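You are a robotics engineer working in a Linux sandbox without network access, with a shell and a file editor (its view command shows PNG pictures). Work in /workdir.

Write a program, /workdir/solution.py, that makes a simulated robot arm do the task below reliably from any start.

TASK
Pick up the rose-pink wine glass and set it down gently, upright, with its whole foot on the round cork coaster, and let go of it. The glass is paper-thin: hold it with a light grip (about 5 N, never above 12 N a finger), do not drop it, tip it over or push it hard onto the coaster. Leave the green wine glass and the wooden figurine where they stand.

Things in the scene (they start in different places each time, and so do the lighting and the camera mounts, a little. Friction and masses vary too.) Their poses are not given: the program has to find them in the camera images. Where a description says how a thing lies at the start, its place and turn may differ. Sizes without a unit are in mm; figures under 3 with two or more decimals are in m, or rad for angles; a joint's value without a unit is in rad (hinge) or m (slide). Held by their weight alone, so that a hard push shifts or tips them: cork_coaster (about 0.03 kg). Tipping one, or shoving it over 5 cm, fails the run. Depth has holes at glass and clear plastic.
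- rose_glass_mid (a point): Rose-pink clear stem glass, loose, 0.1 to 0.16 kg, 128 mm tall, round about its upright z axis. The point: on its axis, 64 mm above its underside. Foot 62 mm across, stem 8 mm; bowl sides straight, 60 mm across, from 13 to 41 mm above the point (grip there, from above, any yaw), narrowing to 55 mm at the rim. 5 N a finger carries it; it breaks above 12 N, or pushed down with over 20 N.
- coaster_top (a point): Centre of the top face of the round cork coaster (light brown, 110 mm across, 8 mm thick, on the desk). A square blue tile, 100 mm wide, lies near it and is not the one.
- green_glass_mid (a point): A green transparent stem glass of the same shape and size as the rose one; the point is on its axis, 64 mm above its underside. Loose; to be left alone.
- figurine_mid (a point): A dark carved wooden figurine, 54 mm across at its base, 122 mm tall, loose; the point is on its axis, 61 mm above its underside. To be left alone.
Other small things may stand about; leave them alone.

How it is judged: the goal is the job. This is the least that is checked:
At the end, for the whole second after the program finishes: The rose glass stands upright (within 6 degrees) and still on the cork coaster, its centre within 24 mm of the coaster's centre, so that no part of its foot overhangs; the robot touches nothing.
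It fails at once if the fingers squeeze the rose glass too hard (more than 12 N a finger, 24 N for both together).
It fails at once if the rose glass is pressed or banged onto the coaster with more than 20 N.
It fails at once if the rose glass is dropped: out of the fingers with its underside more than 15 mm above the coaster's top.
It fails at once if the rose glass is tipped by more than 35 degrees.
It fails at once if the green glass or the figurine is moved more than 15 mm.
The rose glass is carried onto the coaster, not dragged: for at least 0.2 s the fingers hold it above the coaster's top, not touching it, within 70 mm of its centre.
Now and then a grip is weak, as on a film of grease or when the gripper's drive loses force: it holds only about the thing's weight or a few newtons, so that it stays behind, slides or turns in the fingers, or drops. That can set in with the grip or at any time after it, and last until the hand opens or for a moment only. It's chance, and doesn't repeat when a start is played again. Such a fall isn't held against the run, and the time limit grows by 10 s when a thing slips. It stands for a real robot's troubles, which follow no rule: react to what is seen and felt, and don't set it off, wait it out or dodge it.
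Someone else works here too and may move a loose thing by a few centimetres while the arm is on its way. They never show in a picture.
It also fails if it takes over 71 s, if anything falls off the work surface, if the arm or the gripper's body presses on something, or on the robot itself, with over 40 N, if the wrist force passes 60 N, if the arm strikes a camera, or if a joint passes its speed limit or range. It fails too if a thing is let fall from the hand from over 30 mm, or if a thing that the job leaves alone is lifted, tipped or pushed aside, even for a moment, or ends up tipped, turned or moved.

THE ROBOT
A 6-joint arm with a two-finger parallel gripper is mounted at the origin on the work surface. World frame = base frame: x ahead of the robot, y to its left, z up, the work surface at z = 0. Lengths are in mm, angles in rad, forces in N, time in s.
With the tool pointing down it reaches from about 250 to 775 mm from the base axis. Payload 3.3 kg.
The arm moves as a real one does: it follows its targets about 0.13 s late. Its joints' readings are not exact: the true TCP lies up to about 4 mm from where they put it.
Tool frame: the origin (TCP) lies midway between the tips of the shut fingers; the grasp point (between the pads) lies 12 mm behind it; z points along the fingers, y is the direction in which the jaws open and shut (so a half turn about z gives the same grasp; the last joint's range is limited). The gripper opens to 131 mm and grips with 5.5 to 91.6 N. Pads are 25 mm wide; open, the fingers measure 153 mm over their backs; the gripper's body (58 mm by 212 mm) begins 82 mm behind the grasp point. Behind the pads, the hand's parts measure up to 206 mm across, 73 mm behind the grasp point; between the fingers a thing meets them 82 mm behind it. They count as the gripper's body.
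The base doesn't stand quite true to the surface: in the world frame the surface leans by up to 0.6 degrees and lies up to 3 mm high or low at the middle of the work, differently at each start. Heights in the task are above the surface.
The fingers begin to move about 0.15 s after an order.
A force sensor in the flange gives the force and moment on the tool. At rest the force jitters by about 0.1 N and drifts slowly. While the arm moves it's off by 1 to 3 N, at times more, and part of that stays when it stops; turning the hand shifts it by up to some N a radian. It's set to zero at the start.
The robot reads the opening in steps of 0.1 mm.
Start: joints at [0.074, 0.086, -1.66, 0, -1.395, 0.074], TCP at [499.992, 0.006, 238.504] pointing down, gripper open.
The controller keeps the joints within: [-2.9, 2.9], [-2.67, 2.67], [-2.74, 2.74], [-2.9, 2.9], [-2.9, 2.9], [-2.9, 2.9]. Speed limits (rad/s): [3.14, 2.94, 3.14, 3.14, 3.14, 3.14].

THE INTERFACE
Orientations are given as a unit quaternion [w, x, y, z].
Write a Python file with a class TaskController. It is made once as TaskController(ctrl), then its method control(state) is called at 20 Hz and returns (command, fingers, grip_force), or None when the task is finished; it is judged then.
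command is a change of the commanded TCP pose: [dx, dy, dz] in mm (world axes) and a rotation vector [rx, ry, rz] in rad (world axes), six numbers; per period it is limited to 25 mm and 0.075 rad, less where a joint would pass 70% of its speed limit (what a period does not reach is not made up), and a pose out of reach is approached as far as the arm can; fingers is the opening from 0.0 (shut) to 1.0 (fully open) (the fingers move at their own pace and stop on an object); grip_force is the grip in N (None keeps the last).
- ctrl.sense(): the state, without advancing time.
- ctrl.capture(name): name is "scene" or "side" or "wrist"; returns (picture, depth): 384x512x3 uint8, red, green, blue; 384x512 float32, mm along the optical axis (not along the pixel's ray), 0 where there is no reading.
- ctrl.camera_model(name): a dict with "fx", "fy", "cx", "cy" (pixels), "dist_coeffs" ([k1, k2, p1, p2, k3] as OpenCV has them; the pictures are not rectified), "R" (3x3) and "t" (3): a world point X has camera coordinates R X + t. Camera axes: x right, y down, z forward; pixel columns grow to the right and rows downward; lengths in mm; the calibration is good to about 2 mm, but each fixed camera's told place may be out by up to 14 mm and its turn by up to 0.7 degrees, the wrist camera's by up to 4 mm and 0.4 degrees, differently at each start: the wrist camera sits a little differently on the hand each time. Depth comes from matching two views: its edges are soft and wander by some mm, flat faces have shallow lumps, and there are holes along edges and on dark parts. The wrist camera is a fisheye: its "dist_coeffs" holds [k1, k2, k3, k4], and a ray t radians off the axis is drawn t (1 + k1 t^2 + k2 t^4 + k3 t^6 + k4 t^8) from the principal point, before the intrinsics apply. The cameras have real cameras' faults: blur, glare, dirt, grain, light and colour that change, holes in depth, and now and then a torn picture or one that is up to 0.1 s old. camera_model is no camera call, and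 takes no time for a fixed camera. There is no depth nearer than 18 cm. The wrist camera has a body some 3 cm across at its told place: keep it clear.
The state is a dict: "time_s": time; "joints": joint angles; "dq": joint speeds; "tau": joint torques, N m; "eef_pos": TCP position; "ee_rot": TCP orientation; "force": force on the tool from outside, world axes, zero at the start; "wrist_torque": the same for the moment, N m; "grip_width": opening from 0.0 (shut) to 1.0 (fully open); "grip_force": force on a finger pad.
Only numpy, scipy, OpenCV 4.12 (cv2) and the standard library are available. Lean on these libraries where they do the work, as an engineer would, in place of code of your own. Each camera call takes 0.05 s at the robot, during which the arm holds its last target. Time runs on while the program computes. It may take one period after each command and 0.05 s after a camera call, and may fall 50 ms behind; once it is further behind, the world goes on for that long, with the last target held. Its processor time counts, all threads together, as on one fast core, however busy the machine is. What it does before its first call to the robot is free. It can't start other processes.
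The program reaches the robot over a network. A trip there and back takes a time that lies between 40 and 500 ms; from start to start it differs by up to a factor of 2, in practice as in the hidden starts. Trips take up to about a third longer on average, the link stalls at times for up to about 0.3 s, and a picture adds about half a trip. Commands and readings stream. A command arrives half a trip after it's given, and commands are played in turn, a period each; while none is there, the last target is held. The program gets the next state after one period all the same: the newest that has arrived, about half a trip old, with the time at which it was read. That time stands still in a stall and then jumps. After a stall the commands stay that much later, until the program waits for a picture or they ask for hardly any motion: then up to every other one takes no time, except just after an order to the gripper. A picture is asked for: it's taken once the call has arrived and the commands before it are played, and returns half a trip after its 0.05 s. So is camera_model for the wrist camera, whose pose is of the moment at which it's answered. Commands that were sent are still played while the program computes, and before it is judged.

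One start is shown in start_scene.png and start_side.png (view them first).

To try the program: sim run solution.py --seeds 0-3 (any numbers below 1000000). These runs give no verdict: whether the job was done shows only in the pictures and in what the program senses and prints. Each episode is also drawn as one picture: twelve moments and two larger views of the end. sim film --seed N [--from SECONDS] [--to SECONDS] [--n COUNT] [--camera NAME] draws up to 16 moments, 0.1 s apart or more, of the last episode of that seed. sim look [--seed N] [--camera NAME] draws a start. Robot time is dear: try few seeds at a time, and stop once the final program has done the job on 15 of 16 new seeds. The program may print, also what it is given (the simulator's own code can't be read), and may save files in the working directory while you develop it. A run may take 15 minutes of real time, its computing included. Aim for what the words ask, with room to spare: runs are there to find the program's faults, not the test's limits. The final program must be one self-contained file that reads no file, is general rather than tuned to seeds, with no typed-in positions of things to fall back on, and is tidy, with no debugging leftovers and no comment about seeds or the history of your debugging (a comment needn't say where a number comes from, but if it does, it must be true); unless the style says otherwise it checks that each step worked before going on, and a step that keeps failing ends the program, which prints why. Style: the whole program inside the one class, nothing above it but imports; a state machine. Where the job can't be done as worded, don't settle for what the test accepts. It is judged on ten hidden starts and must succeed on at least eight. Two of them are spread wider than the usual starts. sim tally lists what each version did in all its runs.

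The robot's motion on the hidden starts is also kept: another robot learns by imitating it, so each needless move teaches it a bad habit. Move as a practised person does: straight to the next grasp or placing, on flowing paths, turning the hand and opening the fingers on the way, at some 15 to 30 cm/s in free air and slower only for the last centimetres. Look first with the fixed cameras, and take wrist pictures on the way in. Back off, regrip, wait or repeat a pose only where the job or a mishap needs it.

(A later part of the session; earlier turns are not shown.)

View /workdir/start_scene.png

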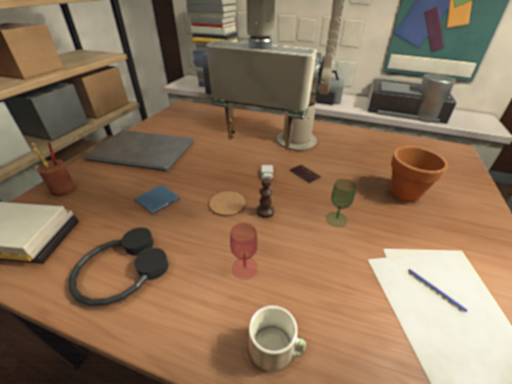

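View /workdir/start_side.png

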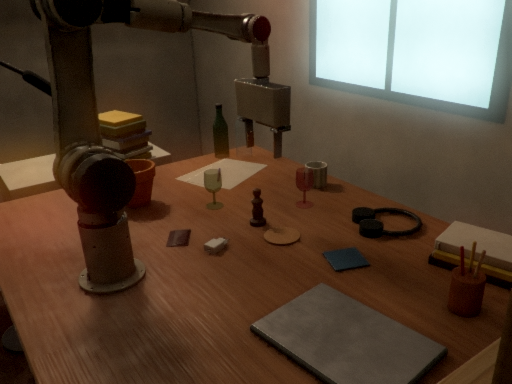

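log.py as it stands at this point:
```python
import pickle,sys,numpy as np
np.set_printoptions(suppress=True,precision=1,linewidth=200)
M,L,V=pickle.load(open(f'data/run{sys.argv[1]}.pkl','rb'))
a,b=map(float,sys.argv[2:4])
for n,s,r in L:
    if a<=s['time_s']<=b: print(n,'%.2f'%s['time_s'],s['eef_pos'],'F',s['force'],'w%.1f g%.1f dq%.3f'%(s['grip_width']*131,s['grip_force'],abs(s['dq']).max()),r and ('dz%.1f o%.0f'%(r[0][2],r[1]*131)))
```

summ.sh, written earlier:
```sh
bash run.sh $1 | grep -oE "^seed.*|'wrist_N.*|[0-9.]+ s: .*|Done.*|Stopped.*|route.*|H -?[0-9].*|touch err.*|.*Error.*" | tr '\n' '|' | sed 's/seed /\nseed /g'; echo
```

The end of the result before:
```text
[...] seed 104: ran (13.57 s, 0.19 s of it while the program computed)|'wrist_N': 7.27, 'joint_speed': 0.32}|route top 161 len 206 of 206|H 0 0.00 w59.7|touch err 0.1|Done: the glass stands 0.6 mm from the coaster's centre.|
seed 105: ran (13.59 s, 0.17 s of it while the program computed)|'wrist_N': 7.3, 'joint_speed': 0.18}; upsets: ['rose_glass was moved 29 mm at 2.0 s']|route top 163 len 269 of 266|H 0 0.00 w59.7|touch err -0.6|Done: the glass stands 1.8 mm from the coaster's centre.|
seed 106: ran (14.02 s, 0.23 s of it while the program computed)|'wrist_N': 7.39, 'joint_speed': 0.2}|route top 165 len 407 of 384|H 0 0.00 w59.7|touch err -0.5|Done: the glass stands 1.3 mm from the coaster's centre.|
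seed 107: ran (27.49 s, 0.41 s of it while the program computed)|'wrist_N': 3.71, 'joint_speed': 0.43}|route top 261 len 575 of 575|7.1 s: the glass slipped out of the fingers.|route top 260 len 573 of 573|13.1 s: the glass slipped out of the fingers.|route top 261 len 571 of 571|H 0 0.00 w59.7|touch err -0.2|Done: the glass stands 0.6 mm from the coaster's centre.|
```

```bash
cd /workdir; sim run solution.py --seeds 108-115 | grep -v drawn; python3 - <<'E'
import cv2,glob,numpy as np
T=[]
for s in range(100,116):
    im=cv2.imread(glob.glob(f'pics/film_*_{s}.png')[0])[770:1070,760:1160].copy();cv2.putText(im,str(s),(5,20),0,.7,(0,255,255),2);T.append(im)
cv2.imwrite('m.png',np.vstack([np.hstack(T[i:i+4]) for i in range(0,16,4)]))
E
cp pics/film_*_107.png m1.png
```

View /workdir/m.png

View /workdir/m1.png

```text
seed 108: ran (15.86 s, 0.13 s of it while the program computed)
  peaks (forces smoothed over 0.04 s; joint_speed as a share of its limit): {'wrist_N': 12.89, 'joint_speed': 0.27}; upsets: ['rose_glass was moved 27 mm at 2.6 s']
  printed:
    Done: the glass stands 1.1 mm from the coaster's centre.
seed 109: ran (15.6 s, 0.17 s of it while the program computed)
  peaks (forces smoothed over 0.04 s; joint_speed as a share of its limit): {'wrist_N': 3.09, 'joint_speed': 0.24}
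  printed:
    Done: the glass stands 2.1 mm from the coaster's centre.
seed 110: ran (19.77 s, 0.28 s of it while the program computed)
  peaks (forces smoothed over 0.04 s; joint_speed as a share of its limit): {'wrist_N': 7.89, 'joint_speed': 0.19}
  printed:
    7.0 s: the glass slipped out of the fingers.
    Done: the glass stands 0.8 mm from the coaster's centre.
seed 111: ran (14.57 s, 0.16 s of it while the program computed)
  peaks (forces smoothed over 0.04 s; joint_speed as a share of its limit): {'wrist_N': 3.21, 'joint_speed': 0.22}
  printed:
    Done: the glass stands 1.5 mm from the coaster's centre.
seed 112: ran (13.22 s, 0.12 s of it while the program computed)
  peaks (forces smoothed over 0.04 s; joint_speed as a share of its limit): {'wrist_N': 6.77, 'joint_speed': 0.45}
  printed:
    Done: the glass stands 1.5 mm from the coaster's centre.
seed 113: ran (13.77 s, 0.17 s of it while the program computed)
  peaks (forces smoothed over 0.04 s; joint_speed as a share of its limit): {'wrist_N': 4.28, 'joint_speed': 0.2}
  printed:
    Done: the glass stands 1.5 mm from the coaster's centre.
seed 114: ran (12.95 s, 0.2 s of it while the program computed)
  peaks (forces smoothed over 0.04 s; joint_speed as a share of its limit): {'wrist_N': 7.63, 'joint_speed': 0.15}
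  printed:
    Done: the glass stands 1.0 mm from the coaster's centre.
seed 115: ran (14.27 s, 0.16 s of it while the program computed)
  peaks (forces smoothed over 0.04 s; joint_speed as a share of its limit): {'wrist_N': 6.1, 'joint_speed': 0.21}
  printed:
    Done: the glass stands 0.8 mm from the coaster's centre.
8 run
```

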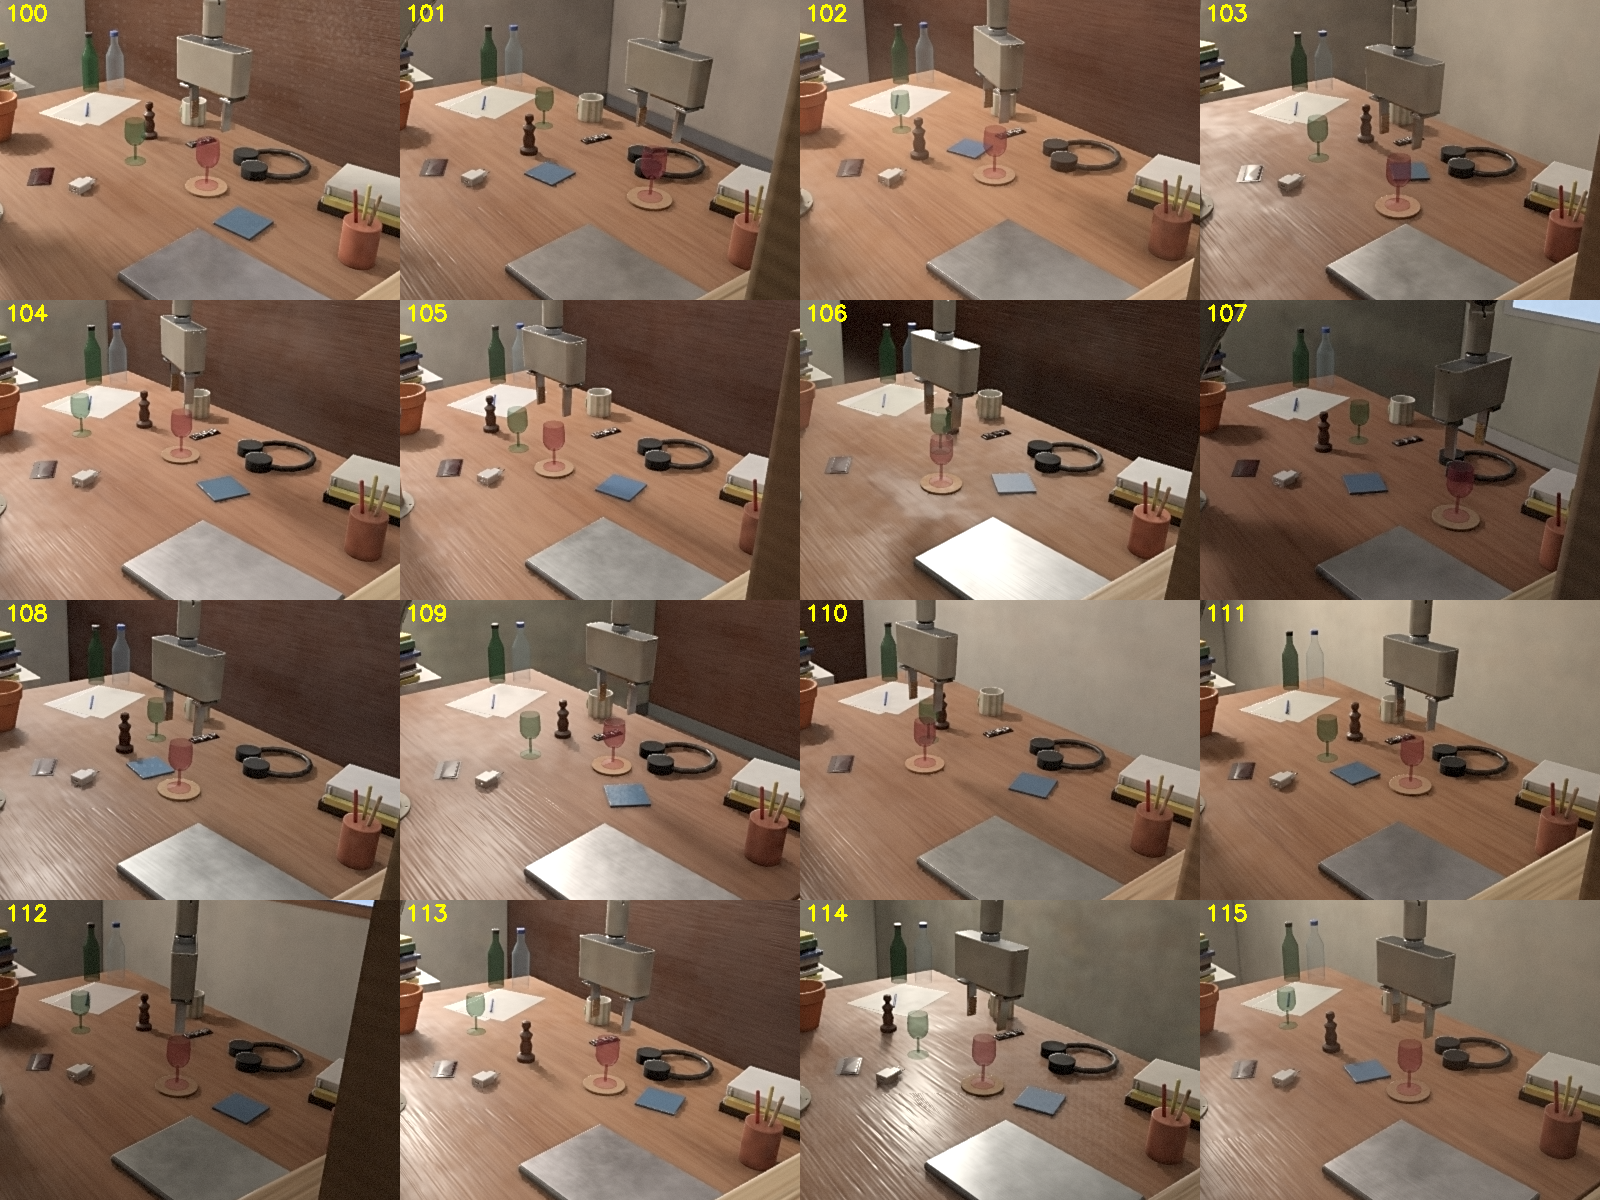

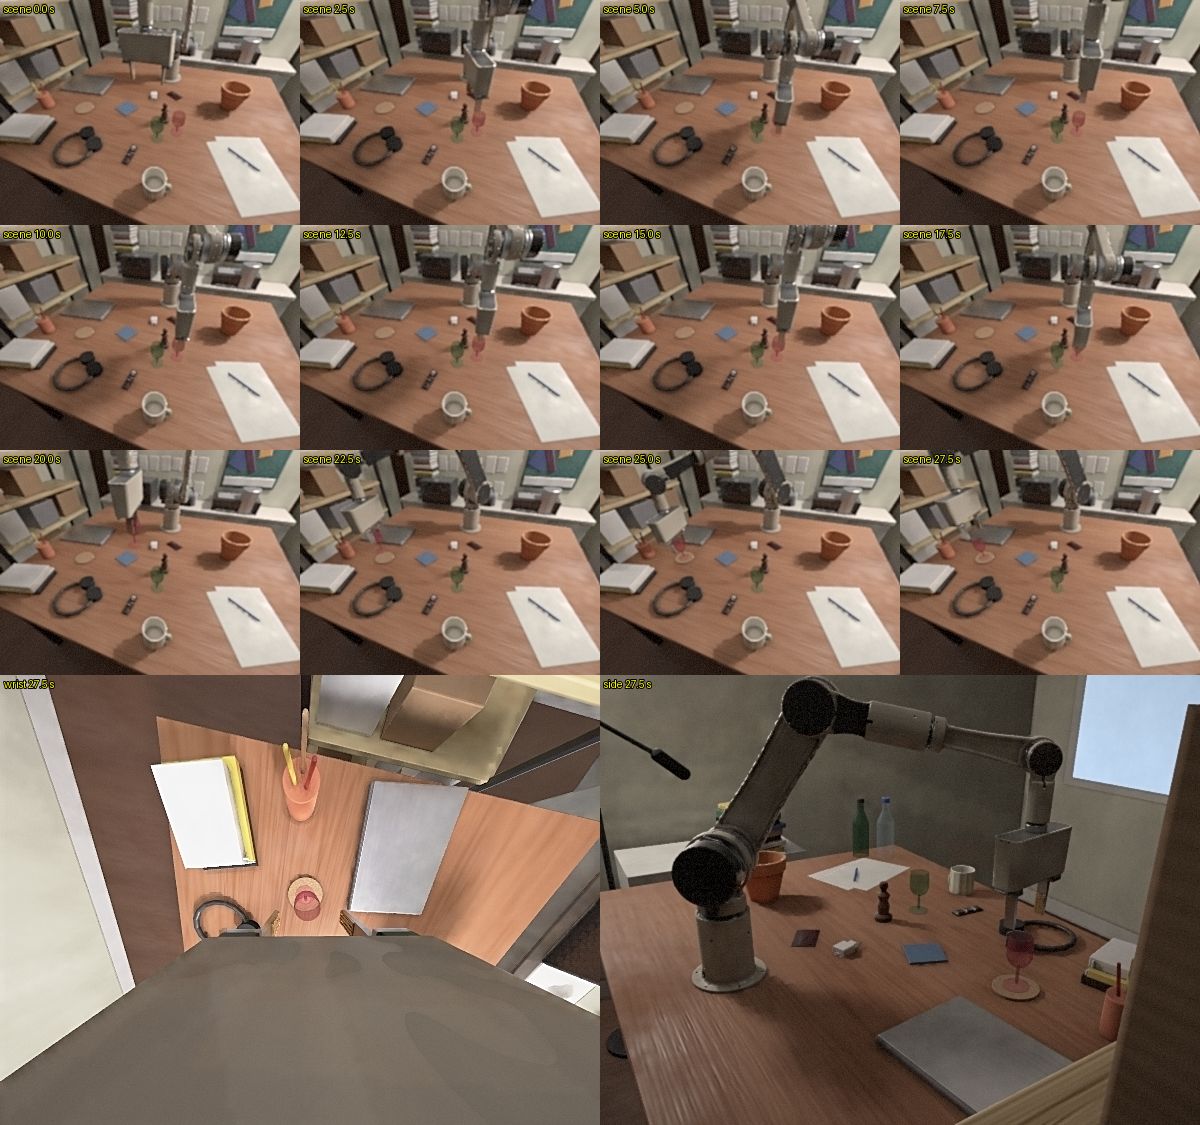

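```bash
cd /workdir; python3 - <<'E'
import pickle,numpy as np
for s in range(100,108):
    M,L,V=pickle.load(open(f'data/run{s}.pkl','rb'))
    i=np.argmax([l[1]['force'][2] for l in L])
    print(s,'pad max %.1f'%max(l[1]['grip_force'] for l in L),'Fz max %.1f in'%L[i][1]['force'][2],L[i][0])
E
python3 log.py 107 5.6 6.6 | cut -c1-90 | sed -n '1~3p'; sim tally | tail -15; sed -n 1,275p solution.py; grep -nE "seed|pickle|open\(" solution.py
```

```text
100 pad max 5.5 Fz max 7.4 in release
101 pad max 5.5 Fz max 2.8 in travel
102 pad max 5.5 Fz max 3.5 in release
103 pad max 5.5 Fz max 6.8 in release
104 pad max 5.5 Fz max 7.4 in release
105 pad max 5.5 Fz max 7.7 in release
106 pad max 5.5 Fz max 7.8 in release
107 pad max 9.2 Fz max 3.9 in release
grip 5.63 [549.3 170.   78. ] F [-3.5  0.6  0.1] w65.8 g0.0 dq0.003 dz0.0 o50
grip 5.78 [549.3 170.   77.8] F [-3.2  0.1 -0. ] w59.7 g5.5 dq0.002 dz0.6 o44
carry 5.93 [549.3 170.   77.9] F [-3.2  0.4  0. ] w59.7 g5.5 dq0.001 dz3.4 o44
carry 6.08 [549.3 170.   77.9] F [-3.1  0.1  0. ] w59.7 g5.5 dq0.002 dz8.2 o44
carry 6.23 [546.8 169.3  79.3] F [-3.6  0.1 -1.8] w59.7 g5.5 dq0.190 dz12.0 o44
carry 6.38 [546.8 169.3  98.5] F [-4.3  0.3 -1. ] w59.6 g5.5 dq0.332 dz12.5 o44
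carry 6.53 [548.5 169.9 131.1] F [-3.5  1.8 -1.3] w51.1 g0.0 dq0.460 dz9.3 o44
version 1, probe.py: 8 runs, on seeds 0-7; peak wrist force 0 N, highest fall 0 mm, largest shift of a thing to be left alone 0 mm
version 2, dev.py: 2 runs, on seeds 0-1; peak wrist force 13 N, highest fall 0 mm, largest shift of a thing to be left alone 0 mm
version 3, dev.py: 6 runs, on seeds 1-6; peak wrist force 8 N, highest fall 0 mm, largest shift of a thing to be left alone 0 mm
version 4, dev.py: 8 runs, on seeds 5-12; peak wrist force 9 N, highest fall 0 mm, largest shift of a thing to be left alone 0 mm
version 5, dev.py: 1 runs, on seeds 7; peak wrist force 3 N, highest fall 0 mm, largest shift of a thing to be left alone 0 mm
version 6, dev.py: 2 runs, on seeds 9-10; peak wrist force 6 N, highest fall 58 mm, largest shift of a thing to be left alone 0 mm
version 7, dev.py: 8 runs, on seeds 100-107; peak wrist force 7 N, highest fall 0 mm, largest shift of a thing to be left alone 0 mm
version 8, solution.py as it stands: 8 runs, on seeds 108-115; peak wrist force 13 N, highest fall 0 mm, largest shift of a thing to be left alone 0 mm
from collections import deque
from types import SimpleNamespace

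import cv2
import numpy as np
from scipy import ndimage
from scipy.spatial import cKDTree
from scipy.spatial.transform import Rotation


class TaskController:
    """Stands the rose wine glass on the cork coaster. Units: mm, rad, N, s.

    A state machine, one method to a state:
    survey > aim > confirm > grip > inspect > lower > release > verify,
    with travel, descend and carry playing the moves between them, and blocked,
    reopen and lost leading back in after a mishap.

    Glass gives no depth, so a glass is found by fitting its outline to the
    holes in the depth image. The coaster is found as a round step in the desk.
    """

    PERIOD = 0.05
    TIME_LIMIT = 68.0
    MAX_TRIES = 6

    # The things. Profiles of the glass are (radius, height) pairs.
    FOOT = ((31, 0), (31, 3))
    BOWL = ((8, 54), (21, 62), (27.5, 70), (30, 77), (30, 105), (27.5, 128))
    BOWL_WIDTH = 60.0
    BOWL_MIDDLE = 91.0
    GLASS_HEIGHT = 128.0
    COASTER_RADIUS = 55.0
    COASTER_HEIGHT = 8.0

    # The hand. Heights are those of the TCP above the glass's underside.
    FULL_OPENING = 131.0
    GRIP_OPENING = 44.0
    RELEASE_OPENING = 104.0
    GRIP_FORCE = 5.5
    PAD_CENTRE = np.array([0.0, 0.0, -12.0])
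    GRASP_HEIGHT = 80.0
    HOVER_HEIGHT = 170.0
    CLEAR_VIEW_HEIGHT = 280.0

    # Motion.
    SPEED = 250.0
    ACCELERATION = 600.0
    TURN_RATE = 1.1
    TOUCH_SPEED = 2.5
    CARRY_LIFT = 80.0
    INSPECT_LIFT = 52.0
    UP = np.array([0.0, 0.0, 1.0])

    # Least match scores that count as having seen a thing.
    GLASS_SEEN = 0.3
    COASTER_SEEN = 0.3

    def __init__(self, ctrl):
        self.ctrl = ctrl
        self.state, self.next_state = self.survey, None
        self.ticks = self.idle_ticks = 0
        self.tries = {}
        self.steps = deque()
        self.pushes = deque(maxlen=12)
        self.opening = self.FULL_OPENING
        self.glass = self.coaster = self.obstacles = None
        self.other_glasses = []
        self.held = self.held_width = None
        self.goal = self.touch_height = None
        self.carried = False

        self.rays = {}
        self.models = {name: ctrl.camera_model(name) for name in ("scene", "side", "wrist")}
        self.scene_error = np.zeros(3)
        self.read(ctrl.sense())
        wrist = self.models["wrist"]
        self.mount_turn = wrist["R"] @ self.hand
        self.mount_place = (-wrist["R"].T @ wrist["t"] - self.tcp) @ self.hand

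    def control(self, state):
        self.read(state)
        self.pushes.append(self.push)
        self.ticks += 1
        self.idle_ticks = 0 if self.steps else self.idle_ticks + 1
        if self.time > self.TIME_LIMIT:
            self.finish("Stopped: out of time.")
        else:
            self.state()
        if self.state is None:
            return None
        step = self.steps.popleft() if self.steps else np.zeros(6)
        return step, self.opening / self.FULL_OPENING, self.GRIP_FORCE

    def read(self, state):
        self.time = state["time_s"]
        self.tcp = np.array(state["eef_pos"])
        self.hand = Rotation.from_quat(np.roll(state["ee_rot"], -1)).as_matrix()
        self.yaw = np.arctan2(self.hand[1, 0], self.hand[0, 0])
        self.joint_speed = np.abs(state["dq"]).max()
        self.push = state["force"][2]
        self.width = state["grip_width"] * self.FULL_OPENING
        self.pad_force = state["grip_force"]

    def enter(self, state):
        self.state, self.ticks = state, 0

    def finish(self, message):
        print(message)
        self.state = None

    def note(self, trouble):
        """Reports a mishap, and ends the program if it keeps coming back."""
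        self.tries[trouble] = self.tries.get(trouble, 0) + 1
        if self.tries[trouble] >= self.MAX_TRIES:
            self.finish(f"Stopped after {self.MAX_TRIES} tries: {trouble}.")
        else:
            print(f"{self.time:.1f} s: {trouble}.")

    def start_over(self, trouble, height=HOVER_HEIGHT):
        """Opens the empty hand, lifts it to `height` if it is lower, and surveys again."""
        self.opening = self.FULL_OPENING
        rise = height - self.tcp[2]
        if rise > 15:
            self.go([self.tcp + rise * self.UP], self.yaw, self.survey)
        else:
            self.enter(self.survey)
        self.note(trouble)

    # ---------------------------------------------------------------- states

    def survey(self):
        """Finds the rose glass, the coaster and the obstacles, and heads for the glass."""
        scene, side, wrist = (self.look(name) for name in ("scene", "side", "wrist"))
        if self.coaster is None:
            self.calibrate_mount(wrist)
        self.find_coaster(scene, wrist)
        if self.coaster is None:
            return self.start_over("the cork coaster is not to be seen")
        rose, self.other_glasses = self.sort_glasses([scene, side])
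        if rose is None:
            return self.start_over("no upright rose glass is to be seen", self.CLEAR_VIEW_HEIGHT)
        self.glass, score = self.locate_glass(wrist, rose, 24)
        if score < self.GLASS_SEEN:
            self.glass = self.on_desk(wrist.plane, rose[:2])
        self.obstacles = np.vstack([self.solid_points(scene) - self.scene_error * [1, 1, 0],
                                    self.solid_points(wrist), *self.other_glass_points(wrist)])
        self.hover()

    def aim(self):
        """Above the glass: measures it from close by and starts down around it."""
        wrist = self.look("wrist")
        if not self.track_glass(wrist, 60):
            return self.start_over("the glass is not where it was")
        if self.is_placed():
            return self.succeed()
        self.obstacles = np.vstack([self.obstacles, self.solid_points(wrist),
                                    *self.other_glass_points(wrist)])
        cramped = self.finger_room(self.glass, np.array([self.yaw]))[0] < 28
        if cramped and abs(self.free_yaw(self.glass) - self.yaw) > 0.1:
            self.hover()
            return self.note("something stands where a finger would go")
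        self.move([self.glass + height * self.UP
                   for height in (self.HOVER_HEIGHT - 8, self.GLASS_HEIGHT, self.GRASP_HEIGHT)],
                  self.pointing_down(self.yaw))
        self.enter(self.descend)

    def descend(self):
        if self.bump() > 6:
            self.brake(self.blocked)
        elif self.arrived():
            self.enter(self.confirm)

    def blocked(self):
        self.start_over("the fingers met something on the way down")

    def confirm(self):
        """Checks that the glass still stands midway between the fingers."""
        if not self.track_glass(self.look("wrist"), 45):
            return self.start_over("the glass is not between the fingers")
        self.held = (self.glass - self.tcp) @ self.hand
        if np.abs(self.held - [0, 0, self.GRASP_HEIGHT]).max() < 4:
            return self.enter(self.grip)
        if abs(self.held[1]) < 28:
            self.go([self.glass + self.GRASP_HEIGHT * self.UP], self.yaw, self.confirm)
        else:
            self.hover()
        self.note("the glass is off centre between the fingers")

    def grip(self):
        """Closes, slowly near the bowl, and sets off once the bowl is felt."""
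        pace = 9 if self.opening > self.BOWL_WIDTH + 15 else 2
        self.opening = max(self.opening - pace, self.GRIP_OPENING)
        if self.pad_force > 3 and abs(self.width - self.BOWL_WIDTH) < 2:
            self.held_width = self.width
            self.move(self.route(), self.pointing_down(self.free_yaw(self.coaster)))
            self.enter(self.carry)
        elif self.ticks > 50:
            self.enter(self.reopen)
            self.note("the fingers did not take hold of the bowl")

    def reopen(self):
        self.opening = self.FULL_OPENING
        if self.width > self.RELEASE_OPENING:
            self.enter(self.confirm)
        elif self.ticks > 80:
            self.finish("Stopped: the fingers do not open.")

    def carry(self):
        if not self.holding():
            self.brake(self.lost)
        elif self.arrived():
            self.enter(self.inspect)

    def lost(self):
        self.start_over("the glass slipped out of the fingers")

    def inspect(self):
        """Above the coaster: measures it and how the glass hangs, and starts down."""
        wrist = self.look("wrist")
        if not self.holding():
            return self.enter(self.lost)
        if not self.track_coaster(wrist):
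            return self.note("the coaster is not below the glass")
        self.carried = True
        slide, tilt = self.measure_slip(wrist)
        doubt = 5.0 if slide or tilt else 1.3
        hand = self.pointing_down(self.yaw) * Rotation.from_euler("y", -tilt)
        touch = self.coaster - hand.apply(self.hang(self.held, slide, tilt))
        self.touch_height = touch[2]
        gap = self.tcp[2] - touch[2]
        if gap < 3:
            return self.enter(self.release)
        heights = (0.7 * gap, 0.35 * gap, -doubt - 5)
        self.move([touch + height * self.UP for height in heights], hand, creep=2 * doubt + 5)
        self.enter(self.lower)

    def lower(self):
        """Creeps down until the coaster is felt to take the glass."""
        gap = self.tcp[2] - self.touch_height
        if not self.holding():
            self.brake(self.lost)
        elif gap < 10 and self.bump() > (1.7 if gap < 4 else 3):
            # The target has run on during the link's delay; taking that back unloads the glass.
            self.steps = deque([np.r_[0.6 * self.UP, 0, 0, 0]])
            self.opening = self.RELEASE_OPENING
            self.enter(self.release)
        elif self.bump() > 5 or self.arrived():
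            self.steps.clear()
            self.brake(self.inspect)
            self.note("the coaster was not felt where expected")

    def release(self):
        self.opening = self.RELEASE_OPENING
        if self.width > self.BOWL_WIDTH + 8:
            above = [*self.tcp[:2], self.coaster[2] + self.HOVER_HEIGHT]
            self.go([above], self.yaw, self.verify)
        elif self.ticks > 80:
            self.finish("Stopped: the fingers do not open.")

    def verify(self):
        """Checks that the glass stands upright, well inside the coaster's edge."""
        wrist = self.look("wrist")
        self.glass = self.coaster
        if self.track_coaster(wrist) and self.track_glass(wrist, 45) and self.is_placed():
            self.succeed()
        else:
            self.start_over("the glass does not stand well on the coaster")

    def travel(self):
        if self.arrived():
            self.enter(self.next_state)

    def holding(self):
        return self.width > self.BOWL_WIDTH - 8
202:    def reopen(self):
```

```bash
cd /workdir; python3 - <<'E'
import pickle,numpy as np,glob
for f in sorted(glob.glob('data/run*.pkl')):
    M,L,V=pickle.load(open(f,'rb'))
    g=np.array([l[1]['grip_force'] for l in L])
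    for i in np.flatnonzero(g>5.9):
        print(f,[(l[0],round(l[1]['time_s'],2),'z%.0f w%.1f g%.1f'%(l[1]['eef_pos'][2],l[1]['grip_width']*131,l[1]['grip_force'])) for l in L[i-2:i+3]])
E
```

```text
data/run107.pkl [('carry', 12.27, 'z89 w59.7 g5.5'), ('carry', 12.32, 'z98 w59.6 g5.5'), ('carry', 12.37, 'z108 w54.8 g9.2'), ('carry', 12.42, 'z119 w54.7 g5.5'), ('carry', 12.47, 'z131 w51.3 g0.0')]
```

```bash
cd /workdir; python3 - <<'E'
s=open('solution.py').read()
s=s.replace("    GRIP_OPENING = 44.0\n","    GRIP_OPENING = 56.0  # Wider than the rim, so that the pads cannot snap onto it in a slip.\n")
s=s.replace("return self.width > self.BOWL_WIDTH - 8","return self.width > self.GRIP_OPENING + 1.5")
open('solution.py','w').write(s)
E
cat > pads.py <<'E'
import pickle,sys,numpy as np
for s in sys.argv[1:]:
    M,L,V=pickle.load(open(f'data/run{s}.pkl','rb'))
    print(s,'pad max %.1f median in carry %.1f'%(max(l[1]['grip_force'] for l in L),np.median([l[1]['grip_force'] for l in L if l[0]=='carry'])))
E
bash summ.sh 200-203; python3 pads.py 200 201 202 203
```

```text

seed 200: ran (13.2 s, 0.22 s of it while the program computed)|'wrist_N': 3.16, 'joint_speed': 0.45}|route top 160 len 227 of 227|H 0 0.00 w59.7|touch err -0.1|Done: the glass stands 1.8 mm from the coaster's centre.|
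seed 201: ran (14.88 s, 0.16 s of it while the program computed)|'wrist_N': 9.16, 'joint_speed': 0.43}|route top 157 len 325 of 294|H 0 0.00 w59.7|touch err -0.2|Done: the glass stands 1.0 mm from the coaster's centre.|
seed 202: ran (14.17 s, 0.16 s of it while the program computed)|'wrist_N': 7.18, 'joint_speed': 0.19}|route top 157 len 131 of 131|H 0 0.00 w59.7|touch err -0.3|Done: the glass stands 0.2 mm from the coaster's centre.|
seed 203: ran (18.48 s, 0.21 s of it while the program computed)|'wrist_N': 4.44, 'joint_speed': 0.45}; upsets: ['rose_glass was moved 23 mm at 2.8 s']|3.8 s: something stands where a finger would go.|route top 263 len 503 of 503|H 0 0.00 w59.7|touch err -0.4|Done: the glass stands 1.1 mm from the coaster's centre.|
200 pad max 5.5 median in carry 5.5
201 pad max 5.5 median in carry 5.5
202 pad max 5.5 median in carry 5.5
203 pad max 5.5 median in carry 5.5
```

```bash
cd /workdir; bash summ.sh 204-213; python3 pads.py $(seq 204 213); sim run solution.py --seeds 214-215 | grep -v drawn; sim tally | tail -2; python3 - <<'E'
import cv2,glob,numpy as np
T=[]
for s in range(200,216):
    im=cv2.imread(glob.glob(f'pics/film_*_{s}.png')[0])[770:1070,760:1160].copy();cv2.putText(im,str(s),(5,20),0,.7,(0,255,255),2);T.append(im)
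cv2.imwrite('m.png',np.vstack([np.hstack(T[i:i+4]) for i in range(0,16,4)]))
E
```

View /workdir/m.png

```text

seed 204: ran (14.83 s, 0.17 s of it while the program computed)|'wrist_N': 9.38, 'joint_speed': 0.22}|route top 162 len 289 of 256|H 0 0.00 w59.7|touch err -0.2|Done: the glass stands 1.2 mm from the coaster's centre.|
seed 205: ran (21.52 s, 0.38 s of it while the program computed)|'wrist_N': 3.16, 'joint_speed': 0.36}; upsets: ['rose_glass was moved 21 mm at 2.8 s']|route top 165 len 587 of 563|7.5 s: the glass slipped out of the fingers.|route top 165 len 567 of 561|H 0 0.00 w59.7|touch err -0.3|Done: the glass stands 0.6 mm from the coaster's centre.|
seed 206: ran (14.67 s, 0.15 s of it while the program computed)|'wrist_N': 5.14, 'joint_speed': 0.18}; upsets: ['rose_glass was moved 22 mm at 2.3 s']|route top 158 len 604 of 600|H 0 0.00 w59.7|touch err -0.3|Done: the glass stands 0.5 mm from the coaster's centre.|
seed 207: ran (15.14 s, 0.16 s of it while the program computed)|'wrist_N': 9.15, 'joint_speed': 0.36}; upsets: ['rose_glass was moved 16 mm at 2.0 s']|route top 165 len 461 of 354|H 0 0.00 w59.7|touch err -0.5|Done: the glass stands 0.5 mm from the coaster's centre.|
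seed 208: ran (14.51 s, 0.18 s of it while the program computed)|'wrist_N': 7.04, 'joint_speed': 0.14}|route top 167 len 259 of 259|H 0 0.00 w59.7|touch err -0.4|Done: the glass stands 0.2 mm from the coaster's centre.|
seed 209: ran (14.58 s, 0.17 s of it while the program computed)|'wrist_N': 2.93, 'joint_speed': 0.23}|route top 164 len 499 of 476|H 0 0.00 w59.7|touch err -0.4|Done: the glass stands 1.2 mm from the coaster's centre.|
seed 210: ran (13.04 s, 0.13 s of it while the program computed)|'wrist_N': 2.87, 'joint_speed': 0.16}; upsets: ['rose_glass was moved 23 mm at 1.6 s']|route top 158 len 381 of 379|H 0 0.00 w59.7|touch err -0.4|Done: the glass stands 1.5 mm from the coaster's centre.|
seed 211: ran (14.37 s, 0.13 s of it while the program computed)|'wrist_N': 5.67, 'joint_speed': 0.18}; upsets: ['rose_glass was moved 22 mm at 2.2 s']|route top 162 len 368 of 368|H 0 0.00 w59.7|touch err -0.6|Done: the glass stands 0.8 mm from the coaster's centre.|
seed 212: ran (12.92 s, 0.12 s of it while the program computed)|'wrist_N': 3.46, 'joint_speed': 0.22}|route top 167 len 257 of 257|H 0 0.00 w59.7|touch err -0.3|Done: the glass stands 1.3 mm from the coaster's centre.|
seed 213: ran (14.12 s, 0.17 s of it while the program computed)|'wrist_N': 7.17, 'joint_speed': 0.15}|route top 166 len 463 of 446|H 0 0.00 w59.7|touch err -0.8|Done: the glass stands 1.6 mm from the coaster's centre.|
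204 pad max 5.5 median in carry 5.5
205 pad max 5.5 median in carry 5.5
206 pad max 5.5 median in carry 5.5
207 pad max 5.5 median in carry 5.5
208 pad max 5.5 median in carry 5.5
209 pad max 5.5 median in carry 5.5
210 pad max 5.5 median in carry 5.5
211 pad max 5.5 median in carry 5.5
212 pad max 5.5 median in carry 5.5
213 pad max 5.5 median in carry 5.5
seed 214: ran (15.32 s, 0.19 s of it while the program computed)
  peaks (forces smoothed over 0.04 s; joint_speed as a share of its limit): {'wrist_N': 3.17, 'joint_speed': 0.17}; upsets: ['rose_glass was moved 24 mm at 2.7 s']
  printed:
    Done: the glass stands 0.2 mm from the coaster's centre.
seed 215: ran (12.73 s, 0.14 s of it while the program computed)
  peaks (forces smoothed over 0.04 s; joint_speed as a share of its limit): {'wrist_N': 5.57, 'joint_speed': 0.17}; upsets: ['rose_glass was moved 25 mm at 1.8 s']
  printed:
    Done: the glass stands 0.7 mm from the coaster's centre.
2 run
version 9, dev.py: 14 runs, on seeds 200-213; peak wrist force 9 N, highest fall 0 mm, largest shift of a thing to be left alone 0 mm
version 10, solution.py as it stands: 2 runs, on seeds 214-215; peak wrist force 6 N, highest fall 0 mm, largest shift of a thing to be left alone 0 mm
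```

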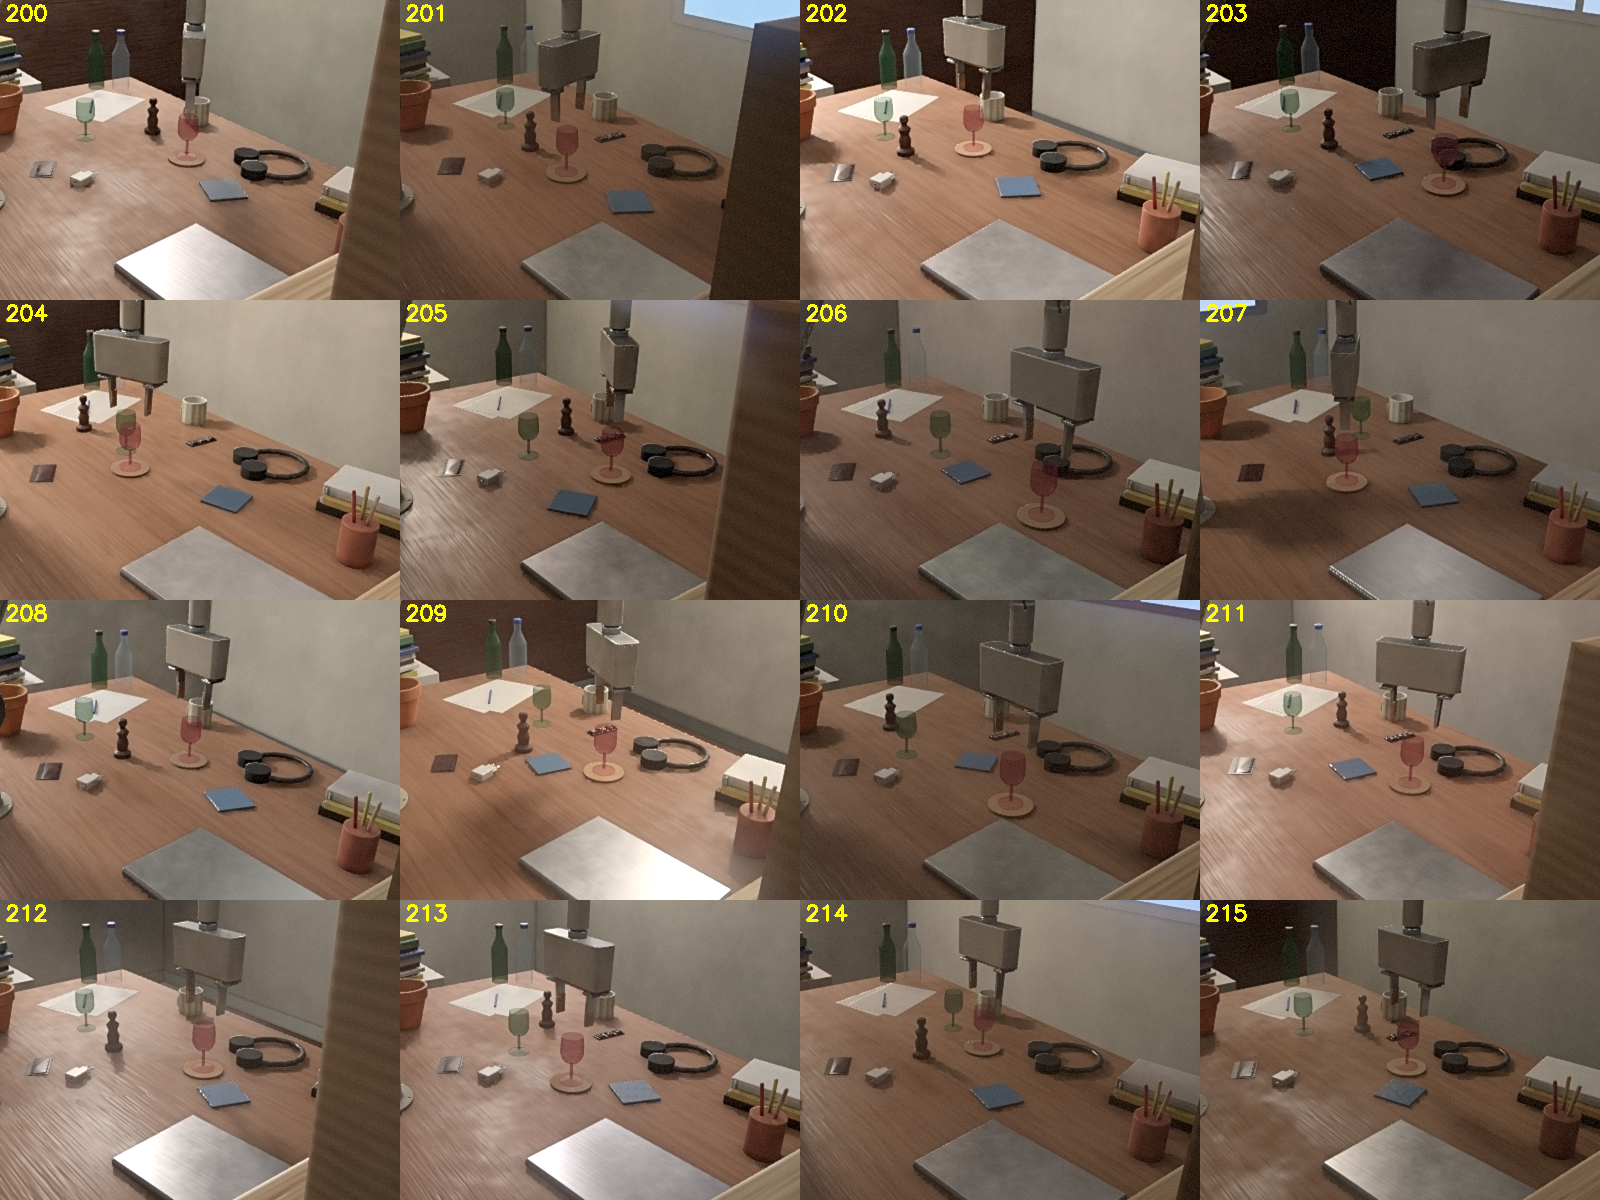

